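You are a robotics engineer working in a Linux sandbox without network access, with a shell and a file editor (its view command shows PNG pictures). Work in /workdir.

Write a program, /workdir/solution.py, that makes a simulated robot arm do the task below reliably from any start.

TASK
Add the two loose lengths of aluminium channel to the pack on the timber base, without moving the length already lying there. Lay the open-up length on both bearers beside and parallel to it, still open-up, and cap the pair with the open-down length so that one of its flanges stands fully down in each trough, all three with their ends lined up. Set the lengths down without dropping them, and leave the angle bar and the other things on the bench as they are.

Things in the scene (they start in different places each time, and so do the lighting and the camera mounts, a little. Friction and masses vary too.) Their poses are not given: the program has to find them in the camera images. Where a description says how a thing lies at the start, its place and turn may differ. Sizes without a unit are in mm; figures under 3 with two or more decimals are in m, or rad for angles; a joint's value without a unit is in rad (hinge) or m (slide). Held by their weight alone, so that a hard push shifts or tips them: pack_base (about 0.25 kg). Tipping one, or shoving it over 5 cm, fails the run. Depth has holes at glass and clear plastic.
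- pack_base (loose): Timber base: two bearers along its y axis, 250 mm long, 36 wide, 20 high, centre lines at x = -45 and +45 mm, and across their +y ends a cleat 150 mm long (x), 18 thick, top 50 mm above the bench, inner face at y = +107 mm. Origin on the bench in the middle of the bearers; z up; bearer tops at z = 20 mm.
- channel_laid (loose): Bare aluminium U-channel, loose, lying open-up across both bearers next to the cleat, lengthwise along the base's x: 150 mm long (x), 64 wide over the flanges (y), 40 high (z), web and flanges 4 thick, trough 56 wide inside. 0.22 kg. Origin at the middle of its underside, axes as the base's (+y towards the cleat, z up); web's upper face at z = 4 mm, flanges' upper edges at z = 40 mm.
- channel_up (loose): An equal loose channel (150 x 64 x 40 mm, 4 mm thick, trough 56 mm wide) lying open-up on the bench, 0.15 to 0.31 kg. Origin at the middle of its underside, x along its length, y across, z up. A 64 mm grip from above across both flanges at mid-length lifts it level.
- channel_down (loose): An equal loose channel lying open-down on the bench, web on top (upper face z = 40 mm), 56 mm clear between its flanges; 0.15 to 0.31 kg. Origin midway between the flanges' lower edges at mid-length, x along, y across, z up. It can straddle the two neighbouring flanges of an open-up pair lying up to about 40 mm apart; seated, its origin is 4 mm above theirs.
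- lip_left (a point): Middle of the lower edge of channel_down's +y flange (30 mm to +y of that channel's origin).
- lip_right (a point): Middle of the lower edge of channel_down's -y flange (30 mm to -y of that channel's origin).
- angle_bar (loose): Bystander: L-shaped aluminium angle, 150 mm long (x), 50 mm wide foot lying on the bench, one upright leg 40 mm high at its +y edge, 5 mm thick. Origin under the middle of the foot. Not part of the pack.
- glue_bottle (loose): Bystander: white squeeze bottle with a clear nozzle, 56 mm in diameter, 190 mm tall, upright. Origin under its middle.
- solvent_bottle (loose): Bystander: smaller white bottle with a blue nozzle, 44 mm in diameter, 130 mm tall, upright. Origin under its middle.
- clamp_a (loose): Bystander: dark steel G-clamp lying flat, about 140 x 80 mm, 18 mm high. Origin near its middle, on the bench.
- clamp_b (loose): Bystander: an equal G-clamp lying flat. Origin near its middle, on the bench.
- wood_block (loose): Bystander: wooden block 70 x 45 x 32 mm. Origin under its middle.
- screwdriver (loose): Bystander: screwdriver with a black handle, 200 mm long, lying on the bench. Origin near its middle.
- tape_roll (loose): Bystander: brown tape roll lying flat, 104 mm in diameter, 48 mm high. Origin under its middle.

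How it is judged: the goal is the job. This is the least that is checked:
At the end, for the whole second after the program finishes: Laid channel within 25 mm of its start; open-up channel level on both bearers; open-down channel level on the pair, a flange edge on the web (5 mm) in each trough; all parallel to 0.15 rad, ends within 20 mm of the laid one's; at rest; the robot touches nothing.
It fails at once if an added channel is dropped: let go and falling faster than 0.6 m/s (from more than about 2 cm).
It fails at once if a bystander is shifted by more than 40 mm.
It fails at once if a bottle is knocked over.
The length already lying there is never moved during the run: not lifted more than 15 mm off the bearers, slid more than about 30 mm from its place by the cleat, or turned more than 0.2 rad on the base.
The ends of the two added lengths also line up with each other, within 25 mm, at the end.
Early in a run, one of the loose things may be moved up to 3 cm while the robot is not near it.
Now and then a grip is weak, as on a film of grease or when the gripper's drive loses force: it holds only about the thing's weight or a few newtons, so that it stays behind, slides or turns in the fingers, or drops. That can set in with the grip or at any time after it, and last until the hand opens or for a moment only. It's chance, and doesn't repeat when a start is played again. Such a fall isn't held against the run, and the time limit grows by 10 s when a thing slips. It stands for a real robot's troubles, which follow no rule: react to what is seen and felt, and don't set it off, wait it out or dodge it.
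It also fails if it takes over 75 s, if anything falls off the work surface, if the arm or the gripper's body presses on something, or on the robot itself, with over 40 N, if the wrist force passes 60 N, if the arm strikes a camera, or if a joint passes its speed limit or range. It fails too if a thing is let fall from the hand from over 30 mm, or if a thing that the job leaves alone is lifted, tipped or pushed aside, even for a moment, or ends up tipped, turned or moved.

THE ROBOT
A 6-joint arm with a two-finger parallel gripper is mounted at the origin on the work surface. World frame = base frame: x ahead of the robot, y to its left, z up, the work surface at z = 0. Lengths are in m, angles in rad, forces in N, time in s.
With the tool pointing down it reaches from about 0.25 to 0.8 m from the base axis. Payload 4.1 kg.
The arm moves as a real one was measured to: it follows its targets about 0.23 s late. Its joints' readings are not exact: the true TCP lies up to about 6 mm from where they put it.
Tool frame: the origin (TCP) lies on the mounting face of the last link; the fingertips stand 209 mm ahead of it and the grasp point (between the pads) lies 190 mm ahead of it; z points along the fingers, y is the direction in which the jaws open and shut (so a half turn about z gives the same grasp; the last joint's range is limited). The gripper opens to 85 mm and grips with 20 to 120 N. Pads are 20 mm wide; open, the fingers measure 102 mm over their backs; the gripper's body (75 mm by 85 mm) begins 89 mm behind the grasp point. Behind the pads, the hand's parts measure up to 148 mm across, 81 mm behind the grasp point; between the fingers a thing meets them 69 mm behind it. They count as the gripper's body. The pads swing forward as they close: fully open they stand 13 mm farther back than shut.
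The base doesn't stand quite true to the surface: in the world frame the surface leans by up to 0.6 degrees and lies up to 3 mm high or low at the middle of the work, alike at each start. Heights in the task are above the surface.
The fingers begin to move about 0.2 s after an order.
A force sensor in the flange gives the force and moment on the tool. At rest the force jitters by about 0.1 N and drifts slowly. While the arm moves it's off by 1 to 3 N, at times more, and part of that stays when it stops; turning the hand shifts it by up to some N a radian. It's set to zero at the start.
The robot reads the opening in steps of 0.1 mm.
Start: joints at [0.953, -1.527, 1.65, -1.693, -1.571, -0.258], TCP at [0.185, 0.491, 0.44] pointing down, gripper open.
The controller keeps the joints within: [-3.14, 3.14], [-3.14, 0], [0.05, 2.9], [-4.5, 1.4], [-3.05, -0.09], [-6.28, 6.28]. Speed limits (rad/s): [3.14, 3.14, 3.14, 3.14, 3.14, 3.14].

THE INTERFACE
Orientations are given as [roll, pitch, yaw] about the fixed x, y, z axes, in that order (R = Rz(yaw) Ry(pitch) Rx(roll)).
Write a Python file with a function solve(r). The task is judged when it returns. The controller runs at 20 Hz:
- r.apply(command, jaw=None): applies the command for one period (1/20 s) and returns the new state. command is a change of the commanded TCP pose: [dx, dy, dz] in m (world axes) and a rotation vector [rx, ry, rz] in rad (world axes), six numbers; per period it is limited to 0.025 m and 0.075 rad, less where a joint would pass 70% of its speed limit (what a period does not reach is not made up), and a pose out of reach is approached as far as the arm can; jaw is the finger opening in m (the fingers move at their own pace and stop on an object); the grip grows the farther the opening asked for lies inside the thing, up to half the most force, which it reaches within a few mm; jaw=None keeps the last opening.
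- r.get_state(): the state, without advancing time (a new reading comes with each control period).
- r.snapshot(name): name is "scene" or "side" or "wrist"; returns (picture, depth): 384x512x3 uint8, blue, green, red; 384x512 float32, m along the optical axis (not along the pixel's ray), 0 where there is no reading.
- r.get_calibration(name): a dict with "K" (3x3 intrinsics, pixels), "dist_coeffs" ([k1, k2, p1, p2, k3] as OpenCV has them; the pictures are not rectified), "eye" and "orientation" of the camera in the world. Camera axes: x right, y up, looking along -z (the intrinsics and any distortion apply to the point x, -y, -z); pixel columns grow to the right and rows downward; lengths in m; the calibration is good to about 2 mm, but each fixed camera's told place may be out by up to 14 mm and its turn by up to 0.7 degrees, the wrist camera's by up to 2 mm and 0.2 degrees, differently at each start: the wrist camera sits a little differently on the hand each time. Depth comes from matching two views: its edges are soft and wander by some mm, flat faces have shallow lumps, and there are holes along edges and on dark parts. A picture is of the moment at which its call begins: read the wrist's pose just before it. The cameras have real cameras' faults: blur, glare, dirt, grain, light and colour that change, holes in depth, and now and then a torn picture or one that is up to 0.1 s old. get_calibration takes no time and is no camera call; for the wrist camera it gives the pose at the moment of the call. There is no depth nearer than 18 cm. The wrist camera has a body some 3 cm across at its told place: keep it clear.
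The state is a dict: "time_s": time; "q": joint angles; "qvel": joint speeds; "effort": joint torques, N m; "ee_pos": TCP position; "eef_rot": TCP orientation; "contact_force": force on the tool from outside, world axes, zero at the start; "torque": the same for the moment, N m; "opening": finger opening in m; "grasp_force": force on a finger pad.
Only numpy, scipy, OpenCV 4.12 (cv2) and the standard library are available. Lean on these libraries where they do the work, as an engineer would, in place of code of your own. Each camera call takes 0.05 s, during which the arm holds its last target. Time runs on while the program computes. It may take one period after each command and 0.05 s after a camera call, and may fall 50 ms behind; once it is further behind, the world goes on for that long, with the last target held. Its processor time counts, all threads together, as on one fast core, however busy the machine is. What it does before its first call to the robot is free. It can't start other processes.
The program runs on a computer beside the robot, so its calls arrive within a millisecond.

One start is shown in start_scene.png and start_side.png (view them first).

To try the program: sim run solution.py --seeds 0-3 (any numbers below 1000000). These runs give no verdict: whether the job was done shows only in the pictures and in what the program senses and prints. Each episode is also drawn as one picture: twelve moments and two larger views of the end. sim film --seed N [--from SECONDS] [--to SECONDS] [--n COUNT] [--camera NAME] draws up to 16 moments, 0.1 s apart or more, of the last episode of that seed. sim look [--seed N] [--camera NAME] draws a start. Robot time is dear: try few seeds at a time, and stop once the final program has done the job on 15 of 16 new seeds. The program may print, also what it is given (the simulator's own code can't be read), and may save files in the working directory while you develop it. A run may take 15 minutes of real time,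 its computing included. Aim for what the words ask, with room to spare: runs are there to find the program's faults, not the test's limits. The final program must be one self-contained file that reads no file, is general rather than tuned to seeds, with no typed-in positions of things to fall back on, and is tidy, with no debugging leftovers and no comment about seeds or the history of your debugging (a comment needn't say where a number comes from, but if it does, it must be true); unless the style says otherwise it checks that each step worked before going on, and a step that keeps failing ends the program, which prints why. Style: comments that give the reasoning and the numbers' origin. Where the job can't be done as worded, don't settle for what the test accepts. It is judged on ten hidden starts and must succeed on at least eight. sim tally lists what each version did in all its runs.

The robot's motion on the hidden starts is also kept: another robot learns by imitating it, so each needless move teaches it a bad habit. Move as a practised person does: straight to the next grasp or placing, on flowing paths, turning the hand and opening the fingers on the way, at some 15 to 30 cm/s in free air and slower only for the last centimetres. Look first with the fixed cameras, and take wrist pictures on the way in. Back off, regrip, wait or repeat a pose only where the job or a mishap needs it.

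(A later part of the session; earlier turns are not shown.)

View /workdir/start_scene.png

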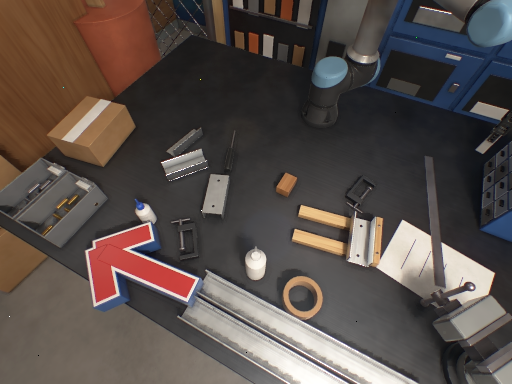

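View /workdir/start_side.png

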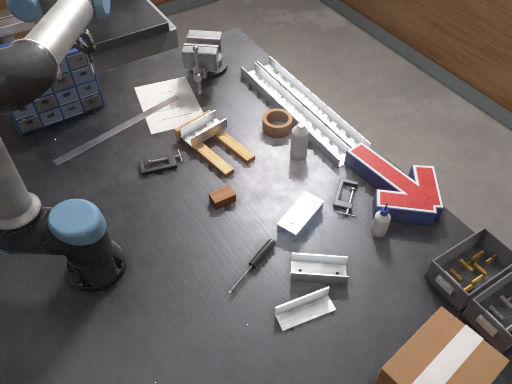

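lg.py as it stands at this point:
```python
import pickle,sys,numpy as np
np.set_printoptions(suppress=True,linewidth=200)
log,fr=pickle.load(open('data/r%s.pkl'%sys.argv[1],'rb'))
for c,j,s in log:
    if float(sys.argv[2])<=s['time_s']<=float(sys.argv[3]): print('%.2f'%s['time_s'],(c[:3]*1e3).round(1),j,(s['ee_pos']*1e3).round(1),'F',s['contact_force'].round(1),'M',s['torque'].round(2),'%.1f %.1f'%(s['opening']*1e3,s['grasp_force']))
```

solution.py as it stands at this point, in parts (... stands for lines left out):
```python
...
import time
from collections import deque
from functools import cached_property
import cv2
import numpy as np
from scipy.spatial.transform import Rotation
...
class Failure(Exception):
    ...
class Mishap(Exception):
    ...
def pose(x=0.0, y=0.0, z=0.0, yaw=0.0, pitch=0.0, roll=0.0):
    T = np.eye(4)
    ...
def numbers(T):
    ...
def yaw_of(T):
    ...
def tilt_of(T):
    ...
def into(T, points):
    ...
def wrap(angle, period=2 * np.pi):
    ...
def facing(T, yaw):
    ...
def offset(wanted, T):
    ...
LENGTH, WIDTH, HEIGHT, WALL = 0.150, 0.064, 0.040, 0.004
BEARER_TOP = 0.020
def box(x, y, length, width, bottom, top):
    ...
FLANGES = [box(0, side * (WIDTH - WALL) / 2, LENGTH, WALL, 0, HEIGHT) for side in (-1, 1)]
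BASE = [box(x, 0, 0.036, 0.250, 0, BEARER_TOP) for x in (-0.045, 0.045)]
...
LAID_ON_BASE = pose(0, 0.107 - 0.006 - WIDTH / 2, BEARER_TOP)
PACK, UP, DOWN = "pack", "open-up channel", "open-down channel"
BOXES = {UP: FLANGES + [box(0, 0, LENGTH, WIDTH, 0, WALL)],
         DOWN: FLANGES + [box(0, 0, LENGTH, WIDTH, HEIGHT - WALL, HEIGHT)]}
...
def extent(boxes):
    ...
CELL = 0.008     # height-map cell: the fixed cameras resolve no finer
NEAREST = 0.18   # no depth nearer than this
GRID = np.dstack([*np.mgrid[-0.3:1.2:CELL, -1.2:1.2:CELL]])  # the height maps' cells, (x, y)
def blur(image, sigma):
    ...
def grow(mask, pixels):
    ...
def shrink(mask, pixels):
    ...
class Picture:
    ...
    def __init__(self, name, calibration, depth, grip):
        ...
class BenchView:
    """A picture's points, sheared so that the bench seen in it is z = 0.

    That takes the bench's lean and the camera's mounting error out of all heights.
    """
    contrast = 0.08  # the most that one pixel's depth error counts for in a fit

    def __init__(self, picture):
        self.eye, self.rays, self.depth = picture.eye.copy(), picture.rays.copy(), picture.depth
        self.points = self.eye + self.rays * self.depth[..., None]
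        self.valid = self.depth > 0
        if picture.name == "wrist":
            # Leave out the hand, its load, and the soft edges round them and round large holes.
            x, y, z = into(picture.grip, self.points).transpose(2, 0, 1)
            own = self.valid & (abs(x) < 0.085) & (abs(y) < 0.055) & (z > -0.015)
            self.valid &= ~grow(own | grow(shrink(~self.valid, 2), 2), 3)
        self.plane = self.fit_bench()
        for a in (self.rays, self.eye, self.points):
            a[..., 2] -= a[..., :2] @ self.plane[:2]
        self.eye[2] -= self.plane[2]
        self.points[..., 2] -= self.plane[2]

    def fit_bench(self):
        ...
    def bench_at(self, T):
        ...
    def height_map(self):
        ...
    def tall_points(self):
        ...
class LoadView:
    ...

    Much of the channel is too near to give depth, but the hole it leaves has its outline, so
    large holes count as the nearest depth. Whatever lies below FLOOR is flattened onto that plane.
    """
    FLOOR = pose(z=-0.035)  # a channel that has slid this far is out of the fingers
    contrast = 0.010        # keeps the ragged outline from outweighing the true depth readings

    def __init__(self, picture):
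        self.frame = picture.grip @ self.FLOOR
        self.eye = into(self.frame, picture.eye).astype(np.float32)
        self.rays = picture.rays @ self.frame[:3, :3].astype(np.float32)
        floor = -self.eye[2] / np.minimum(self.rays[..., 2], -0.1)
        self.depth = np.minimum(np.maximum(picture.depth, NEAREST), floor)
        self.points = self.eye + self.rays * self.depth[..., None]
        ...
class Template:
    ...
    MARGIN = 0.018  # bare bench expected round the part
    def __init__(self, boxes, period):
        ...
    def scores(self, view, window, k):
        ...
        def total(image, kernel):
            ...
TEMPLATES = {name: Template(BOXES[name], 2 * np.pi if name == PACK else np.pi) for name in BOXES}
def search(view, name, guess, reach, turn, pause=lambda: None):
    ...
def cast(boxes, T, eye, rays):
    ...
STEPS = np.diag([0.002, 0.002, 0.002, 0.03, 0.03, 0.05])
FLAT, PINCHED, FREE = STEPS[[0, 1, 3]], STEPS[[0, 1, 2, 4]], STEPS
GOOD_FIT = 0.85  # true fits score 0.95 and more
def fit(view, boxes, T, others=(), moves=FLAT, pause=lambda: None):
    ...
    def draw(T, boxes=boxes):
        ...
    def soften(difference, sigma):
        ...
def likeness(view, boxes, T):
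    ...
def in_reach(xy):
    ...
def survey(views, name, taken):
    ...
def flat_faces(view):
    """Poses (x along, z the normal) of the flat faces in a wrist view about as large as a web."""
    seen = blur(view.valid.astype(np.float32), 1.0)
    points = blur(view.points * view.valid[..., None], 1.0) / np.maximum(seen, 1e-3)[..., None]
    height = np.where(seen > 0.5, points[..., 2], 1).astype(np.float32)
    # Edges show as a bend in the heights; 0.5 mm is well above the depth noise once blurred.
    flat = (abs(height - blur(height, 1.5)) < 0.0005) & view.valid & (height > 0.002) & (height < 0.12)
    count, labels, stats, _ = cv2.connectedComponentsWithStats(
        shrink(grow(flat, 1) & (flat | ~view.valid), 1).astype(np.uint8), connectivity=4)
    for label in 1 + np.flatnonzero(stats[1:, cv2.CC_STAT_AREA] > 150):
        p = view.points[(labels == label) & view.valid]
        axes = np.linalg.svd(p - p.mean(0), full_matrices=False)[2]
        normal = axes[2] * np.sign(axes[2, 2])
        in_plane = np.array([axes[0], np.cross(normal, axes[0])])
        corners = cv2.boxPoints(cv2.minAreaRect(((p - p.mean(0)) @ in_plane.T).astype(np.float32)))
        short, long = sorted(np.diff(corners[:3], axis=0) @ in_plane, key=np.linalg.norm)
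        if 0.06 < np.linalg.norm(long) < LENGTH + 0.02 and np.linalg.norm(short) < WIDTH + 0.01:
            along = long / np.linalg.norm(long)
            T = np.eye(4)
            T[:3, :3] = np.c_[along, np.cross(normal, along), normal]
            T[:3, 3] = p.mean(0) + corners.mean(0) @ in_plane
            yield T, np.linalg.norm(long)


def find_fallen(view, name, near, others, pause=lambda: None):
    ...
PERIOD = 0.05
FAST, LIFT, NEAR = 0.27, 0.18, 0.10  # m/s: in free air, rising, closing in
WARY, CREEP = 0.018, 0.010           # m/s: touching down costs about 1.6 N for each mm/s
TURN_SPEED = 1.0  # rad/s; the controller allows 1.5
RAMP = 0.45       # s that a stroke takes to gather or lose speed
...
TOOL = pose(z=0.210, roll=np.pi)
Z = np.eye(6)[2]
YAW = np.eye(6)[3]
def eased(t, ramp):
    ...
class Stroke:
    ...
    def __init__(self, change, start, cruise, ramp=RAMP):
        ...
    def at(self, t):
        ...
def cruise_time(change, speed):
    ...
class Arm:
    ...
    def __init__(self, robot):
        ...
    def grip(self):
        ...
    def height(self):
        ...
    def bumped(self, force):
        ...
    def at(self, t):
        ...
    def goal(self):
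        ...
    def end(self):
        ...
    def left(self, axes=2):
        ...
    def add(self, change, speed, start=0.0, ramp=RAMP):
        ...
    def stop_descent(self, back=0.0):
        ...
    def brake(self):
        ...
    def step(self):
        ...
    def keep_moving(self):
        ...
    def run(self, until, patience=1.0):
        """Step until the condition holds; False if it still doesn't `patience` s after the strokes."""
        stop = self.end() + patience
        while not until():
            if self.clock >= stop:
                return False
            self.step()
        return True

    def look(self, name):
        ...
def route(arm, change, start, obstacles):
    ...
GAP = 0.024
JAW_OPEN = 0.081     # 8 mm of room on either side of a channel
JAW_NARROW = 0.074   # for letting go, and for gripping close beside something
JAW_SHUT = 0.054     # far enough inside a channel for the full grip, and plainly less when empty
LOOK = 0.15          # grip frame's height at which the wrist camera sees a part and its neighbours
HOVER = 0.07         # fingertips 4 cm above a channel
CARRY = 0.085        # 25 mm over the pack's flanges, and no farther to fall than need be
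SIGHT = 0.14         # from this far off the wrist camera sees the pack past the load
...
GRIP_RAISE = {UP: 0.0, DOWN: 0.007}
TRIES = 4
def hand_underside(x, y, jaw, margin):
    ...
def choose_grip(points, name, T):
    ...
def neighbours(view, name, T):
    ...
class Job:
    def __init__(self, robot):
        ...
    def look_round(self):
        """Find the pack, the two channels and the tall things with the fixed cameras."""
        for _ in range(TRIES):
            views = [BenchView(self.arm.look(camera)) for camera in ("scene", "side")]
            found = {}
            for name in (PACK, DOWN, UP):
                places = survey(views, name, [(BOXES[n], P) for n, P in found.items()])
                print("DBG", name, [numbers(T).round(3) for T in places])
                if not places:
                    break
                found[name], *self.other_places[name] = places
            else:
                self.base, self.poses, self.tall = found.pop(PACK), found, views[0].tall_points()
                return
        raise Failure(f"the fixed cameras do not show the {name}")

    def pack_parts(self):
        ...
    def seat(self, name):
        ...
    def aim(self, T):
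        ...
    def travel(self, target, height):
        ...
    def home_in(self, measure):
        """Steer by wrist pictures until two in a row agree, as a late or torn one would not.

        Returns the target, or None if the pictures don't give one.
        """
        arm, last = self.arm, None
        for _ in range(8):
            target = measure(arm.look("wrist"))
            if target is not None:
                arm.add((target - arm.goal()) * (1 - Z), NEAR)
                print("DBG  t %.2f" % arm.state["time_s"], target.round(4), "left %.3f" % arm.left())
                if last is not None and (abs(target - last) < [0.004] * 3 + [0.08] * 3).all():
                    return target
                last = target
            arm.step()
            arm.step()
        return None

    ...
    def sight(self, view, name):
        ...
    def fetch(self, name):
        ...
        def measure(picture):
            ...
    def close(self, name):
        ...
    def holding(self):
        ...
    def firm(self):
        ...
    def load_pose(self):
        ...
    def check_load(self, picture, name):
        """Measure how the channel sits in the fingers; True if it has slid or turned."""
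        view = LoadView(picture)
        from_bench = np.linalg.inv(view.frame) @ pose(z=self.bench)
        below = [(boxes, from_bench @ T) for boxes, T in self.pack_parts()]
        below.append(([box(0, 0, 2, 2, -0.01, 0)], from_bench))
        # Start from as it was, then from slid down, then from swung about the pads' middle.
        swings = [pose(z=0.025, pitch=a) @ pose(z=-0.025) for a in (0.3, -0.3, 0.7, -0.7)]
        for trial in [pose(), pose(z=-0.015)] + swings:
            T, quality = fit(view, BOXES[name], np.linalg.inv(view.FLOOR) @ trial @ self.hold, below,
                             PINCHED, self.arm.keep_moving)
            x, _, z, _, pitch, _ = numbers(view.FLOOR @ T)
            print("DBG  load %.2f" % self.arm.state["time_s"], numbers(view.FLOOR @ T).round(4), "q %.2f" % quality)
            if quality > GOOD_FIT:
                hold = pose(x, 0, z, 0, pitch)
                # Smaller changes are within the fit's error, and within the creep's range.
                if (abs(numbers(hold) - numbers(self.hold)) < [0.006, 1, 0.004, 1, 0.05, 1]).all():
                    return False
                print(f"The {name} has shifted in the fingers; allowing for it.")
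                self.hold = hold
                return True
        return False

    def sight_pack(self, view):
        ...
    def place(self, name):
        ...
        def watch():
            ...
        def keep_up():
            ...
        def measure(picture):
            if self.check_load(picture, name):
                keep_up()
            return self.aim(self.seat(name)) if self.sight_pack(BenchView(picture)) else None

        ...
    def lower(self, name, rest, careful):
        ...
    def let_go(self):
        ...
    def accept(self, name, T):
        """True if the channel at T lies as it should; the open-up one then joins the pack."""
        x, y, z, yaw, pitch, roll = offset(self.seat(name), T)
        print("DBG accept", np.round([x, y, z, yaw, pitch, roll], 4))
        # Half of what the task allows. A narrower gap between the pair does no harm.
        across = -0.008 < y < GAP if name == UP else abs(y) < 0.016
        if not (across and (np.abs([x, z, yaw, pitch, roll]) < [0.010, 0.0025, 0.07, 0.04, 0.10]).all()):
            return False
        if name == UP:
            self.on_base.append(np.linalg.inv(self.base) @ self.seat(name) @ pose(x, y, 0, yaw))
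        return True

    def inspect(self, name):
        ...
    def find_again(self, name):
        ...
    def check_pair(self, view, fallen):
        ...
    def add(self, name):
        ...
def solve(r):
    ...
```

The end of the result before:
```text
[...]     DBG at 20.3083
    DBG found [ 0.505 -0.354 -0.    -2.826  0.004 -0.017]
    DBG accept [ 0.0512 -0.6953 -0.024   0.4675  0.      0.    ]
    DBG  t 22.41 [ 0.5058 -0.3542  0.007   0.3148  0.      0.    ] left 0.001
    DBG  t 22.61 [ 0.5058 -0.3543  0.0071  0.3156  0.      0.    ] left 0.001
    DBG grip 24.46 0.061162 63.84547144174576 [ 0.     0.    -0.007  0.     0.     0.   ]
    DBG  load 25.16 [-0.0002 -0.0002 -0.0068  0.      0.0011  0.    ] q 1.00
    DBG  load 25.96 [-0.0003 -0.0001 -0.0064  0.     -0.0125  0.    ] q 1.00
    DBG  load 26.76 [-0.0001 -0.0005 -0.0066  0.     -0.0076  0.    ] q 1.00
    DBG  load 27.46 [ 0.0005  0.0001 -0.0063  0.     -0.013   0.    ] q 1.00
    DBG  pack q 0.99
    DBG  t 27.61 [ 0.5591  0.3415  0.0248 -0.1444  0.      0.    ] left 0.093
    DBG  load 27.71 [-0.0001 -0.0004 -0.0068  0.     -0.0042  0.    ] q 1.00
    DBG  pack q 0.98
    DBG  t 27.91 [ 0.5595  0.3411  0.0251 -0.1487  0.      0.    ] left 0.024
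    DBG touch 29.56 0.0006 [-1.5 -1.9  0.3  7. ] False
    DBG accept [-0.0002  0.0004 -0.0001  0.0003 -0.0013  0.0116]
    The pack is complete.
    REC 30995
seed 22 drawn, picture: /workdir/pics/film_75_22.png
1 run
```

```bash
cd /workdir; cat > e7.py <<'E'
exec(open('ed.py').read())
rep("    def __init__(self, picture):\n        self.eye, self.rays, self.depth =","    def __init__(self, picture, load=(), hold=np.eye(4)):\n        self.eye, self.rays, self.depth =")
rep("& (z > -0.015)\n","& (z > -0.015)\n            own |= np.isfinite(cast(load, picture.grip @ hold, self.eye, self.rays.transpose(2, 0, 1)))\n")
rep("            return self.aim(self.seat(name)) if self.sight_pack(BenchView(picture)) else None","            seen = self.sight_pack(BenchView(picture, BOXES[name], self.hold))\n            return self.aim(self.seat(name)) if seen else None")
rep("# Edges show as a bend in the heights; 0.5 mm is well above the depth noise once blurred.","# Blurring leaves a flat face as it is, whatever its slope, but moves edges by over 0.5 mm.")
rep("        # Half of what the task allows. A narrower gap between the pair does no harm.\n","        # About half of what the task allows; the fit's roll is only good to some 0.05 rad.\n        # A narrower gap between the pair does no harm.\n")
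rep('''            return False
        if name == UP:
''','''            return False
        print(f"The {name} is in place: off by {1000 * x:+.1f} mm lengthwise, {1000 * y:+.1f} mm "
              f"sideways, {1000 * z:+.1f} mm in height and {yaw:+.3f} rad.")
        if name == UP:
''')
open('dbg_solution.py','w').write(s)
s=''.join(l for l in s.splitlines(True) if 'print("DBG' not in l)
open('solution.py','w').write(s)
E
python3 e7.py; (cat dbg_solution.py; echo 'np.set_printoptions(suppress=True,linewidth=200)'; cat rec.py inj.py; echo 'DROPS={(1,27):(1,.0675),(2,24):(1,.067)}') > devi.py;  sim run devi.py --seeds 20 | grep -vE "DBG  (sight|last)|DBG (pack|open|inspect)|printed"; sed -n '/^# -* moving/,$p' solution.py; awk 'length>110' solution.py; wc -l solution.py
```

```text
seed 20: ran (22.99 s, 0.84 s of it while the program computed)
  peaks (forces smoothed over 0.04 s; joint_speed as a share of its limit): {'wrist_N': 15.11, 'joint_speed': 0.34}
    DBG  t 3.79 [ 0.5189 -0.1213 -0.0016  0.8605  0.      0.    ] left 0.043
    DBG  t 3.99 [ 0.4995 -0.1307 -0.0011  0.8634  0.      0.    ] left 0.025
    DBG  t 4.19 [ 0.4997 -0.1301 -0.0009  0.8652  0.      0.    ] left 0.022
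    DBG grip 5.74 0.061586 62.98495531082153 [ 0.  0. -0.  0.  0.  0.]
    DBG  load 6.44 [ 0.0009 -0.0004 -0.0003  0.      0.0127  0.    ] q 1.00
    INJECT 6.7417 [ 0.49925486 -0.09640752  0.28722527]
    DBG  load 6.99 [ 0.0001 -0.0006 -0.0016  0.      0.0145  0.    ] q 1.00
    DBG  load 7.34 [ 0.0002 -0.0003 -0.0158  0.      0.0118  0.    ] q 1.00
    The open-up channel has shifted in the fingers; allowing for it.
    DBG  load 7.59 [ 0.0001 -0.0003 -0.0158  0.      0.0115  0.    ] q 1.00
    DBG  pack q 1.00
    DBG  t 7.84 [ 0.4785  0.2605  0.031   0.2383 -0.0118 -0.    ] left 0.072
    DBG  load 7.94 [-0.0005 -0.0004 -0.0158  0.      0.0114  0.    ] q 1.00
    DBG  pack q 0.99
    DBG  t 8.09 [ 0.4792  0.2594  0.0312  0.2349 -0.0118  0.    ] left 0.020
    DBG touch 9.74 0.0007 [-0.7 -1.   0.8  4.4] False
    DBG accept [-0.      0.     -0.0005 -0.0055 -0.0044 -0.0009]
    The open-up channel is in place: off by -0.0 mm lengthwise, +0.0 mm sideways, -0.5 mm in height and -0.005 rad.
    DBG  t 13.44 [ 0.4692 -0.3636  0.0081  1.2609  0.      0.    ] left 0.051
    DBG  t 13.64 [ 0.4688 -0.3628  0.0082  1.2542  0.      0.    ] left 0.015
    DBG grip 15.19 0.061162 62.955955266952515 [ 0.     0.    -0.007  0.     0.     0.   ]
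    DBG  load 15.89 [ 0.0013 -0.0001 -0.0063  0.     -0.0076  0.    ] q 1.00
    INJECT 16.0417 [ 0.46901878 -0.35360905  0.28432376]
    DBG  load 16.29 [ 0.0009 -0.0001 -0.0067  0.      0.0008  0.    ] q 1.00
    DBG  load 16.64 [-0.0006  0.0001 -0.0178  0.      0.0193  0.    ] q 1.00
    The open-down channel has shifted in the fingers; allowing for it.
    DBG  load 17.34 [ 0.0003 -0.0001 -0.0176  0.      0.0147  0.    ] q 1.00
    DBG  load 18.14 [-0.0002  0.0002 -0.0176  0.      0.0141  0.    ] q 1.00
    DBG  pack q 0.99
    DBG  t 18.24 [ 0.4687  0.3033  0.0367  0.2346 -0.0193  0.    ] left 0.089
    DBG  load 18.34 [ 0.0008 -0.     -0.0174  0.      0.0081  0.    ] q 1.00
    DBG  pack q 0.99
    DBG  t 18.54 [ 0.4696  0.3022  0.037   0.2328 -0.0193  0.    ] left 0.021
    DBG touch 20.14 0.0009 [-2.  -2.   0.2  1.8] False
    DBG accept [ 0.0006  0.0004 -0.0002  0.0082 -0.0013  0.0094]
    The open-down channel is in place: off by +0.6 mm lengthwise, +0.4 mm sideways, -0.2 mm in height and +0.008 rad.
    The pack is complete.
    REC 01166
seed 20 drawn, picture: /workdir/pics/film_76_20.png
1 run
# ---------------------------------------------------------------- moving
PERIOD = 0.05
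FAST, LIFT, NEAR = 0.27, 0.18, 0.10  # m/s: in free air, rising, closing in
WARY, CREEP = 0.018, 0.010           # m/s: touching down costs about 1.6 N for each mm/s
TURN_SPEED = 1.0  # rad/s; the controller allows 1.5
RAMP = 0.45       # s that a stroke takes to gather or lose speed
# The grip frame (z up) is where a held channel's origin lies. At a 64 mm opening the fingertips
# stand about 203 mm from the TCP, so they stay some 7 mm above the channel's underside.
TOOL = pose(z=0.210, roll=np.pi)
Z = np.eye(6)[2]
YAW = np.eye(6)[3]


def eased(t, ramp):
    """Distance covered at time t when the speed eases from 0 to 1 over `ramp`."""
    u = np.clip(t / ramp, 0, 1)
    return ramp * (u ** 3 - u ** 4 / 2) + np.maximum(t - ramp, 0)


class Stroke:
    """A smooth change of the grip frame's six numbers that takes `cruise` + `ramp` seconds."""

    def __init__(self, change, start, cruise, ramp=RAMP):
        self.change, self.start, self.cruise, self.ramp = change, start, max(cruise, 0.02), ramp
        self.end = start + self.cruise + ramp

    def at(self, t):
        t = t - self.start
        share = (eased(t, self.ramp) - eased(t - self.cruise, self.ramp)) / self.cruise
        return np.multiply.outer(share, self.change)


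def cruise_time(change, speed):
    return max(np.linalg.norm(change[:3]) / speed, np.linalg.norm(change[3:]) / TURN_SPEED)


class Arm:
    """Steers the grip frame [x, y, z, yaw, pitch, roll] along a sum of strokes."""

    def __init__(self, robot):
        self.robot = robot
        self.state = robot.get_state()
        self.sent = numbers(self.grip())
        self.origin, self.strokes, self.clock = self.sent.copy(), [], 0.0
        self.behind = 0.0  # s lost to pictures and not yet made up
        self.jaw = None
        self.pushes = deque([0.0], maxlen=40)
        self.watch = lambda: None  # called after every period
        self.last_call = time.process_time()

    def grip(self):
        return pose(*self.state["ee_pos"], *self.state["eef_rot"][::-1]) @ np.linalg.inv(TOOL)

    def height(self):
        return self.grip()[2, 3]

    def bumped(self, force):
        """True if the upward force has just risen by `force`, or by twice that in two seconds.

        The sensor's offset wanders by some newtons as the arm moves, so only changes count.
        """
        pushes = list(self.pushes)
        return pushes[-1] > min(np.median(pushes[-10:]) + force, np.median(pushes) + 2 * force)

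    def at(self, t):
        return self.origin + sum(s.at(t) for s in self.strokes)

    def goal(self):
        return self.origin + sum(s.change for s in self.strokes)

    def end(self):
        return max([self.clock] + [s.end for s in self.strokes])

    def left(self, axes=2):
        """Distance still to go, in plan or (axes=3) in space."""
        return np.linalg.norm((self.goal()[:3] - self.grip()[:3, 3])[:axes])

    def add(self, change, speed, start=0.0, ramp=RAMP):
        self.strokes.append(Stroke(change, max(start, self.clock), cruise_time(change, speed), ramp))
        return self.strokes[-1]

    def stop_descent(self, back=0.0):
        """Drop all strokes and take the target back to the height that the arm has reached."""
        self.origin, self.strokes = self.sent.copy(), []
        self.origin[2] = max(self.sent[2], self.height() + back)

    def brake(self):
        """Drop all strokes and come smoothly to rest."""
        speed = (self.at(self.clock + PERIOD) - self.at(self.clock)) / PERIOD
        slowing = Stroke(speed * 0.3, self.clock - 0.3, 0.3, 0.3)  # joined at its full speed
        self.origin, self.strokes = self.sent - slowing.at(self.clock), [slowing]

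    def step(self):
        # A period lost to a picture is made up over the next two, which keeps the speed even.
        extra = min(self.behind, PERIOD / 2)
        self.behind -= extra
        self.clock += PERIOD + extra
        change = self.at(self.clock) - self.sent
        # Kept inside the controller's limits, so that `sent` stays the true target.
        change /= max(1, np.linalg.norm(change[:3]) / 0.022, np.linalg.norm(change[3:]) / 0.07)
        old, new = pose(*self.sent) @ TOOL, pose(*(self.sent + change)) @ TOOL
        turn = Rotation.from_matrix(new[:3, :3] @ old[:3, :3].T).as_rotvec()
        self.state = self.robot.apply(np.r_[new[:3, 3] - old[:3, 3], turn], jaw=self.jaw)
        self.sent = self.sent + change
        self.pushes.append(self.state["contact_force"][2])
        self.last_call = time.process_time()
        self.watch()

    def keep_moving(self):
        """For long computations to call, so that the arm gets its target every period."""
        if time.process_time() - self.last_call > 0.7 * PERIOD:
            self.step()

    def run(self, until, patience=1.0):
        """Step until the condition holds; False if it still doesn't `patience` s after the strokes."""
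        stop = self.end() + patience
        while not until():
            if self.clock >= stop:
                return False
            self.step()
        return True

    def look(self, name):
        self.state = self.robot.get_state()
        calibration = self.robot.get_calibration(name)
        _, depth = self.robot.snapshot(name)
        self.last_call = time.process_time()
        self.behind = PERIOD
        return Picture(name, calibration, depth, self.grip())


def route(arm, change, start, obstacles):
    """Strokes for a level move: straight, or bowed just enough to pass tall things at 4 cm."""
    cruise = cruise_time(change, FAST)
    times = start + np.linspace(0, cruise + RAMP, 25)
    before = arm.at(times) + np.zeros((25, 1))
    middle = before[0, :2] + change[:2] / 2
    obstacles = obstacles[np.linalg.norm(obstacles[:, :2] - middle, axis=1) < np.hypot(*change[:2]) / 2 + 0.2]
    sideways = np.array([-change[1], change[0], 0, 0, 0, 0]) / (np.hypot(*change[:2]) + 1e-9)
    quarter = (cruise + RAMP) / 4
    plans = []
    for bow in sorted(np.arange(-0.12, 0.13, 0.03), key=abs):
        strokes = [Stroke(change, start, cruise)] + [
            Stroke(sign * bow * sideways, start + delay, quarter, quarter)
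            for sign, delay in ((1, 0), (-1, 2 * quarter))]
        path = before + sum(s.at(times) for s in strokes)
        dx, dy = (obstacles[:, k] - path[:, k, None] for k in (0, 1))
        cos, sin = np.cos(path[:, 3, None]), np.sin(path[:, 3, None])
        along, across = abs(cos * dx + sin * dy), abs(cos * dy - sin * dx)
        # In plan the loaded hand is a cross: the channel one way, the knuckles the other.
        room = np.minimum(*(np.maximum(along - a, across - b)
                            for a, b in ((LENGTH / 2, WIDTH / 2), (0.04, 0.074)))).min(1, initial=1)
        # Close to the robot's own base the joints would have to turn too fast.
        room = np.minimum(room, np.hypot(path[:, 0], path[:, 1]) - 0.24)
        plans.append(((np.maximum(0.04 - room, 0) ** 2).sum() + 0.05 * bow ** 2, strokes))
        if bow == 0 and plans[0][0] == 0:
            break
    return min(plans, key=lambda p: p[0])[1]


# ---------------------------------------------------------------- the job
# Between the pair: a finger (9 mm) needs room to open in it, and the cap's 56 mm must span it
# and two flanges. This leaves about 10 mm to spare for the one and 12 mm a side for the other.
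GAP = 0.024
JAW_OPEN = 0.081     # 8 mm of room on either side of a channel
JAW_NARROW = 0.074   # for letting go, and for gripping close beside something
JAW_SHUT = 0.054     # far enough inside a channel for the full grip, and plainly less when empty
LOOK = 0.15          # grip frame's height at which the wrist camera sees a part and its neighbours
HOVER = 0.07         # fingertips 4 cm above a channel
CARRY = 0.085        # 25 mm over the pack's flanges, and no farther to fall than need be
SIGHT = 0.14         # from this far off the wrist camera sees the pack past the load
# The cap is gripped higher, which puts the pads' middle level with its centre of mass and its
# far end within the wrist camera's depth range.
GRIP_RAISE = {UP: 0.0, DOWN: 0.007}
TRIES = 4


def hand_underside(x, y, jaw, margin):
    """Lowest height, in the grip frame, of the open hand over each point (from the task's sizes)."""
    x, y, backs = abs(x) - margin, abs(y) - margin, jaw / 2 + 0.0085
    body = np.where((x < 0.043) & (y < 0.043), 0.10, np.inf)
    links = np.where((x < 0.02) & (y < 0.074), np.interp(y, [backs, 0.074], [0.045, 0.09]), body)
    return np.where((x < 0.01) & (y < backs), 0.007, links)


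def choose_grip(points, name, T):
    """The channel's pose in the grip frame and the opening to come in with.

    Mid-length and deep, unless some of the neighbours' points would be in the hand's way.
    """
    p = into(T, points)
    p = p[(abs(p[:, :2]) < 0.09).all(1) & (abs(p[:, 1]) > WIDTH / 2) & (p[:, 2] > 0.007)]
    for jaw, margin in ((JAW_OPEN, 0.005), (JAW_NARROW, 0.003), (JAW_NARROW, 0.0)):
        for up in (GRIP_RAISE[name], 0.016):
            for along in (0, 0.012, -0.012, 0.024, -0.024, 0.036, -0.036):
                if (p[:, 2] - up > hand_underside(p[:, 0] - along, p[:, 1], jaw, margin)).sum() < 4:
                    return pose(-along, 0, -up), jaw
    raise Mishap(f"there is no room for the fingers beside the {name}")


def neighbours(view, name, T):
    """The view's points without the channel at T and its soft edges."""
    own = np.isfinite(cast(BOXES[name], T, view.eye, view.rays.transpose(2, 0, 1)))
    return view.points[shrink(view.valid, 1) & ~grow(own, 3)]


class Job:
    def __init__(self, robot):
        self.arm = Arm(robot)
        self.poses = {}                # of the loose channels, with heights above the bench
        self.other_places = {}         # second guesses, until the wrist camera has seen the part
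        self.base = None
        self.on_base = [LAID_ON_BASE]  # the open-up lengths on the base, in its frame
        self.tall = None
        self.bench = 0.0               # the bench's world height where the wrist camera last looked
        self.hold = np.eye(4)          # the channel in the grip frame

    def look_round(self):
        """Find the pack, the two channels and the tall things with the fixed cameras."""
        for _ in range(TRIES):
            views = [BenchView(self.arm.look(camera)) for camera in ("scene", "side")]
            found = {}
            for name in (PACK, DOWN, UP):
                places = survey(views, name, [(BOXES[n], P) for n, P in found.items()])
                if not places:
                    break
                found[name], *self.other_places[name] = places
            else:
                self.base, self.poses, self.tall = found.pop(PACK), found, views[0].tall_points()
                return
        raise Failure(f"the fixed cameras do not show the {name}")

    def pack_parts(self):
        return [(BASE, self.base)] + [(BOXES[UP], self.base @ P) for P in self.on_base]

    def seat(self, name):
        """Where the channel belongs."""
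        if name == UP:
            return self.base @ self.on_base[0] @ pose(y=-WIDTH - GAP)
        middle = np.mean([numbers(P) for P in self.on_base], axis=0)
        return self.base @ pose(*middle) @ pose(z=WALL)

    def aim(self, T):
        """The grip frame's numbers for the channel at T, with the hand turned the shorter way."""
        yaw = self.arm.goal()[3]
        target = numbers(facing(T, yaw) @ np.linalg.inv(self.hold)) + Z * self.bench
        target[3] = yaw + wrap(target[3] - yaw)
        return target

    def travel(self, target, height):
        """Rise to `height`, and once clear of the neighbours make for the spot above the target."""
        arm = self.arm
        rise = self.bench + height - arm.goal()[2]
        change = (target - arm.goal()) * (1 - Z)
        start = arm.clock
        if rise > 0.002:
            arm.add(Z * rise, LIFT)
            clear = min(arm.sent[2] + 0.04, self.bench + height - 0.005)
            while arm.sent[2] < self.bench + CARRY and arm.at(start)[2] < clear:
                start += PERIOD
        else:  # already higher: sink along the way
< truncated lines 304-310 >
...eturns the target, or None if the pictures don't give one.
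        """
        arm, last = self.arm, None
        for _ in range(8):
            target = measure(arm.look("wrist"))
            if target is not None:
                arm.add((target - arm.goal()) * (1 - Z), NEAR)
                if last is not None and (abs(target - last) < [0.004] * 3 + [0.08] * 3).all():
                    return target
                last = target
            arm.step()
            arm.step()
        return None

    # ------------------------------------------------------------ fetching
    def sight(self, view, name):
        """The loose channel's pose in a wrist view, or None."""
        pause, guess = self.arm.keep_moving, self.poses[name]
        if guess[2, 3] > 0:  # it does not lie flat on the bench
            T, quality = fit(view, BOXES[name], guess, self.pack_parts(), FREE, pause)
        else:
            # It may have been moved 3 cm, and the fixed cameras may be 2 cm out.
            T, score = search(view, name, guess, 0.056, 0.4, pause)
            T, quality = fit(view, BOXES[name], T, pause=pause) if score > 0.5 else (T, 0)
        return facing(T, self.arm.goal()[3]) if quality > GOOD_FIT else None

    def fetch(self, name):
        """Go to the channel and grip it across its flanges."""
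        arm = self.arm
        self.hold, arm.jaw = np.eye(4), JAW_OPEN
        self.travel(self.aim(self.poses[name]), LOOK + self.poses[name][2, 3])
        arm.add(Z * (HOVER - LOOK), NEAR, arm.end() - 0.5)
        arm.run(lambda: arm.left() < 0.08 and abs(wrap(yaw_of(arm.grip()) - arm.goal()[3])) < 0.5)
        around = []

        def measure(picture):
            view = BenchView(picture)
            T = self.sight(view, name)
            if T is None:
                return None
            if np.linalg.norm((T - self.poses[name])[:3, 3]) > 0.004:
                around.clear()  # the earlier picture was late, or the channel has been moved
            self.poses[name], self.other_places[name], self.bench = T, [], view.bench_at(T)
            self.tall = np.vstack([self.tall, view.tall_points()])
            arm.keep_moving()
            around.append(neighbours(view, name, T))
            self.hold, arm.jaw = choose_grip(np.vstack(around), name, T)
            return self.aim(T)

        for _ in range(TRIES):
            target = self.home_in(measure)
            if target is None:
                raise Mishap(f"the wrist camera does not show the {name} where it was")
            # The last stretch runs along the fingers, which matters if the channel leans.
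            slant = np.r_[pose(*target)[:2, 2] * HOVER, 0, 0, 0, 0]
            ready = arm.add(slant, NEAR).end if np.linalg.norm(slant) > 0.003 else arm.end() - 0.6
            arm.add(target - arm.goal(), NEAR, ready)
            # One more look at the last moment for stopping, in case it has been moved meanwhile.
            arm.run(lambda: arm.height() < self.bench + self.poses[name][2, 3] + HOVER + 0.015)
            T = self.sight(BenchView(arm.look("wrist")), name)
            if T is None or np.linalg.norm((self.aim(T) - target)[:2]) < 0.005:
                break
            arm.stop_descent()
            arm.add(Z * (target[2] + HOVER - arm.goal()[2]), NEAR)
        else:
            raise Mishap(f"the {name} does not keep its place")

        arm.run(lambda: arm.left(3) < 0.005 or arm.bumped(5.0))
        if arm.left(3) >= 0.005:
            arm.stop_descent(back=0.01)
            raise Mishap(f"the fingers met something on the way down to the {name}")
        self.close(name)

    def close(self, name):
        """Close the fingers on the channel, and once more if the grip comes out weak."""
        arm = self.arm
        for _ in range(2):
            arm.jaw, closed = JAW_SHUT, arm.clock + 0.6
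            arm.run(lambda: self.firm() or arm.clock > closed)
            if not self.holding():
                break
            if self.firm():
                return
            self.let_go()
        raise Mishap(f"no firm grip on the {name}")

    # ------------------------------------------------------------ carrying and setting down
    def holding(self):
        return abs(self.arm.state["opening"] - WIDTH) < 0.006  # the pads give by about 3 mm

    def firm(self):
        return self.arm.state["grasp_force"] > 40  # a sound grip reads about 60 N

    def load_pose(self):
        return pose(z=-self.bench) @ self.arm.grip() @ self.hold

    def check_load(self, picture, name):
        """Measure how the channel sits in the fingers; True if it has slid or turned."""
        view = LoadView(picture)
        from_bench = np.linalg.inv(view.frame) @ pose(z=self.bench)
        below = [(boxes, from_bench @ T) for boxes, T in self.pack_parts()]
        below.append(([box(0, 0, 2, 2, -0.01, 0)], from_bench))
        # Start from as it was, then from slid down, then from swung about the pads' middle.
        swings = [pose(z=0.025, pitch=a) @ pose(z=-0.025) for a in (0.3, -0.3, 0.7, -0.7)]
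        for trial in [pose(), pose(z=-0.015)] + swings:
            T, quality = fit(view, BOXES[name], np.linalg.inv(view.FLOOR) @ trial @ self.hold, below,
                             PINCHED, self.arm.keep_moving)
            x, _, z, _, pitch, _ = numbers(view.FLOOR @ T)
            if quality > GOOD_FIT:
                hold = pose(x, 0, z, 0, pitch)
                # Smaller changes are within the fit's error, and within the creep's range.
                if (abs(numbers(hold) - numbers(self.hold)) < [0.006, 1, 0.004, 1, 0.05, 1]).all():
                    return False
                print(f"The {name} has shifted in the fingers; allowing for it.")
                self.hold = hold
                return True
        return False

    def sight_pack(self, view):
        """Update the poses of the base and of the length that lay on it; False if not seen."""
        pause = self.arm.keep_moving
        boxes = BASE + [b + P[:3, 3] for P in self.on_base for b in BOXES[UP]]
        T, quality = fit(view, boxes, self.base, pause=pause)
        if quality < GOOD_FIT or np.linalg.norm((T - self.base)[:2, 3]) > 0.006:
            guess, _ = search(view, PACK, self.base, 0.056, 0.27, pause)
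            T, quality = max(fit(view, boxes, guess, pause=pause), (T, quality), key=lambda f: f[1])
        if quality < GOOD_FIT:
            return False
        self.base, self.bench = T, view.bench_at(T)
        if len(self.on_base) == 1:
            laid, quality = fit(view, BOXES[UP], T @ self.on_base[0], [(BASE, T)], pause=pause)
            if quality > GOOD_FIT:
                self.on_base[0] = np.linalg.inv(T) @ laid
        return True

    def place(self, name):
        """Carry the channel to its seat, lower it until it touches, and let go."""
        arm, start = self.arm, self.poses[name]
        height = max(CARRY, start[2, 3] + 0.05)

        def watch():
            if not self.holding():
                self.poses[name] = self.load_pose()
                raise Mishap(f"the {name} slipped from the fingers")

        def keep_up():
            """Bring the channel, as it now sits in the fingers, level and to the carrying height."""
            above_seat = self.aim(self.seat(name)) + Z * (height - self.seat(name)[2, 3])
            arm.add(above_seat - arm.goal(), LIFT)

        def measure(picture):
            if self.check_load(picture, name):
                keep_up()
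            seen = self.sight_pack(BenchView(picture, BOXES[name], self.hold))
            return self.aim(self.seat(name)) if seen else None

        arm.watch, lifted = watch, arm.height() + 0.045
        self.travel(self.aim(self.seat(name)), height - self.hold[2, 3])
        arm.run(lambda: arm.height() > lifted or not self.firm())
        if not self.firm() and arm.height() < lifted - 0.025:
            arm.step()
            if not self.firm():
                # Hardly off the place it came from: safer to grip afresh than to carry it so.
                arm.brake()
                arm.run(lambda: arm.left(3) < 0.004)
                self.lower(name, start, careful=True)
                raise Mishap(f"the grip on the {name} went weak")
        # Glance at the load as it goes, and more often while the grip feels weak.
        while True:
            sound = self.firm()
            glance = arm.clock + (0.8 if sound else 0.2)
            if self.check_load(arm.look("wrist"), name):
                keep_up()
            arm.run(lambda: arm.left() < SIGHT or arm.clock > glance or (sound and not self.firm()))
            if arm.left() < SIGHT:
                break
        for _ in range(TRIES):
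            if self.home_in(measure) is None:
                raise Failure("the wrist camera does not show the pack")
            if self.lower(name, self.seat(name), careful=not self.firm()):
                break
            print(f"The {name} met something above its seat; lifting it to look again.")
            keep_up()
            arm.run(lambda: arm.left(3) < 0.01)
        else:
            raise Failure(f"the {name} does not go down onto its seat")
        self.poses[name] = self.seat(name)
        self.let_go()

    def lower(self, name, rest, careful):
        """Lower the channel to the pose `rest` until it touches; True if it then lies there.

        Contact is stiff and the arm lags, so the last 5 mm are crept. A weak grip may let the
        channel slide and touch early, so then (`careful`) the last 25 mm are slow.
        """
        arm = self.arm
        if careful:
            self.check_load(arm.look("wrist"), name)
            arm.add((self.aim(rest) - arm.goal()) * (1 - Z), NEAR)
        level = self.aim(rest)[2]
        stages = [(0.025, NEAR), (0.005, WARY)] if careful else [(0.005, NEAR)]
        start = arm.end() - (0.2 if careful else 0.55)
        for above, speed in stages + [(-0.006, CREEP)]:
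            if arm.goal()[2] > level + above:
                ramp = RAMP if speed == NEAR else 0.2
                start = arm.add(Z * (level + above - arm.goal()[2]), speed, start, ramp).end - 0.2
        arm.run(lambda: arm.bumped(3.5) or not (careful or self.firm()), patience=0.3)
        early, touched = arm.height() > level + 0.005, arm.bumped(3.5)
        arm.stop_descent(back=0.002 if early and touched else 0.0)
        if not early:
            return True
        arm.step()
        if not touched:
            return self.lower(name, rest, careful=True)
        # It may have slid in the fingers since the last look, and be lying in its place even so.
        self.check_load(arm.look("wrist"), name)
        _, _, z, _, pitch, _ = offset(rest, self.load_pose())
        return abs(z) < 0.005 and abs(pitch) < 0.06

    def let_go(self):
        arm = self.arm
        arm.watch, arm.jaw = lambda: None, JAW_NARROW
        if not arm.run(lambda: arm.state["opening"] > JAW_NARROW - 0.002):
            raise Failure("the fingers do not open")

    # ------------------------------------------------------------ checking and recovering
    def accept(self, name, T):
        """True if the channel at T lies as it should; the open-up one then joins the pack."""
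        x, y, z, yaw, pitch, roll = offset(self.seat(name), T)
        # About half of what the task allows; the fit's roll is only good to some 0.05 rad.
        # A narrower gap between the pair does no harm.
        across = -0.008 < y < GAP if name == UP else abs(y) < 0.016
        if not (across and (np.abs([x, z, yaw, pitch, roll]) < [0.010, 0.0025, 0.07, 0.04, 0.10]).all()):
            return False
        print(f"The {name} is in place: off by {1000 * x:+.1f} mm lengthwise, {1000 * y:+.1f} mm "
              f"sideways, {1000 * z:+.1f} mm in height and {yaw:+.3f} rad.")
        if name == UP:
            self.on_base.append(np.linalg.inv(self.base) @ self.seat(name) @ pose(x, y, 0, yaw))
        return True

    def inspect(self, name):
        """Rise from the channel and check on the way up that it lies as it should."""
        arm = self.arm
        arm.add(Z * (self.bench + LOOK - arm.goal()[2]), LIFT)
        arm.run(lambda: arm.height() > self.bench + CARRY)
        for _ in range(TRIES):
            view = BenchView(arm.look("wrist"))
            T, quality = fit(view, BOXES[name], self.seat(name), self.pack_parts(), FREE, arm.keep_moving)
            if quality > GOOD_FIT and self.accept(name, T):
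                return
            arm.step()
        raise Mishap(f"the {name} does not lie right on the pack")

    def find_again(self, name):
        """With the hand open, look from above where the channel now lies."""
        arm = self.arm
        arm.brake()
        self.let_go()
        self.hold = np.eye(4)
        spot = pose(*self.poses[name][:2, 3], 0, arm.goal()[3])
        # If the first look fails, a higher one that also takes in what the fingers hid.
        for height, back in ((LOOK, 0.0), (LOOK + 0.06, 0.07)):
            self.travel(self.aim(spot @ pose(-back)), height)
            arm.run(lambda: arm.left(3) < 0.015)
            for _ in range(2):
                view = BenchView(arm.look("wrist"))
                T = find_fallen(view, name, spot, self.pack_parts(), arm.keep_moving)
                if T is None:
                    continue
                if T[2, 3] < 0.002 and tilt_of(T) < 0.1:
                    T = pose(*T[:2, 3], 0, yaw_of(T))
                self.poses[name], self.bench = T, view.bench_at(T)
                self.check_pair(view, (BOXES[name], T))
                return
        if not self.other_places[name]:
            raise Failure(f"the {name} is not to be seen the right way up")
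        self.poses[name] = self.other_places[name].pop(0)

    def check_pair(self, view, fallen):
        """Measure the open-up lengths on the base afresh, as a falling channel may shift them."""
        for k in range(len(self.on_base)):
            parts = self.pack_parts()
            T, quality = fit(view, *parts.pop(k + 1), parts + [fallen], pause=self.arm.keep_moving)
            if quality > GOOD_FIT:
                self.on_base[k] = np.linalg.inv(self.base) @ T

    def add(self, name):
        for _ in range(TRIES):
            try:
                self.fetch(name)
                self.place(name)
                self.inspect(name)
                return
            except Mishap as mishap:
                print(f"Mishap: {mishap}.")
            self.find_again(name)
            if self.accept(name, self.poses[name]):
                return
        raise Failure(f"the {name} could not be added in {TRIES} tries")


def solve(r):
    job = Job(r)
    try:
        job.look_round()
        for name in (UP, DOWN):
            job.add(name)
        print("The pack is complete.")
    except Failure as failure:
        print(f"Stopped: {failure}.")
        job.arm.watch = lambda: None
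        job.arm.brake()
    job.arm.run(lambda: job.arm.left(3) < 0.003)
1020 solution.py
```

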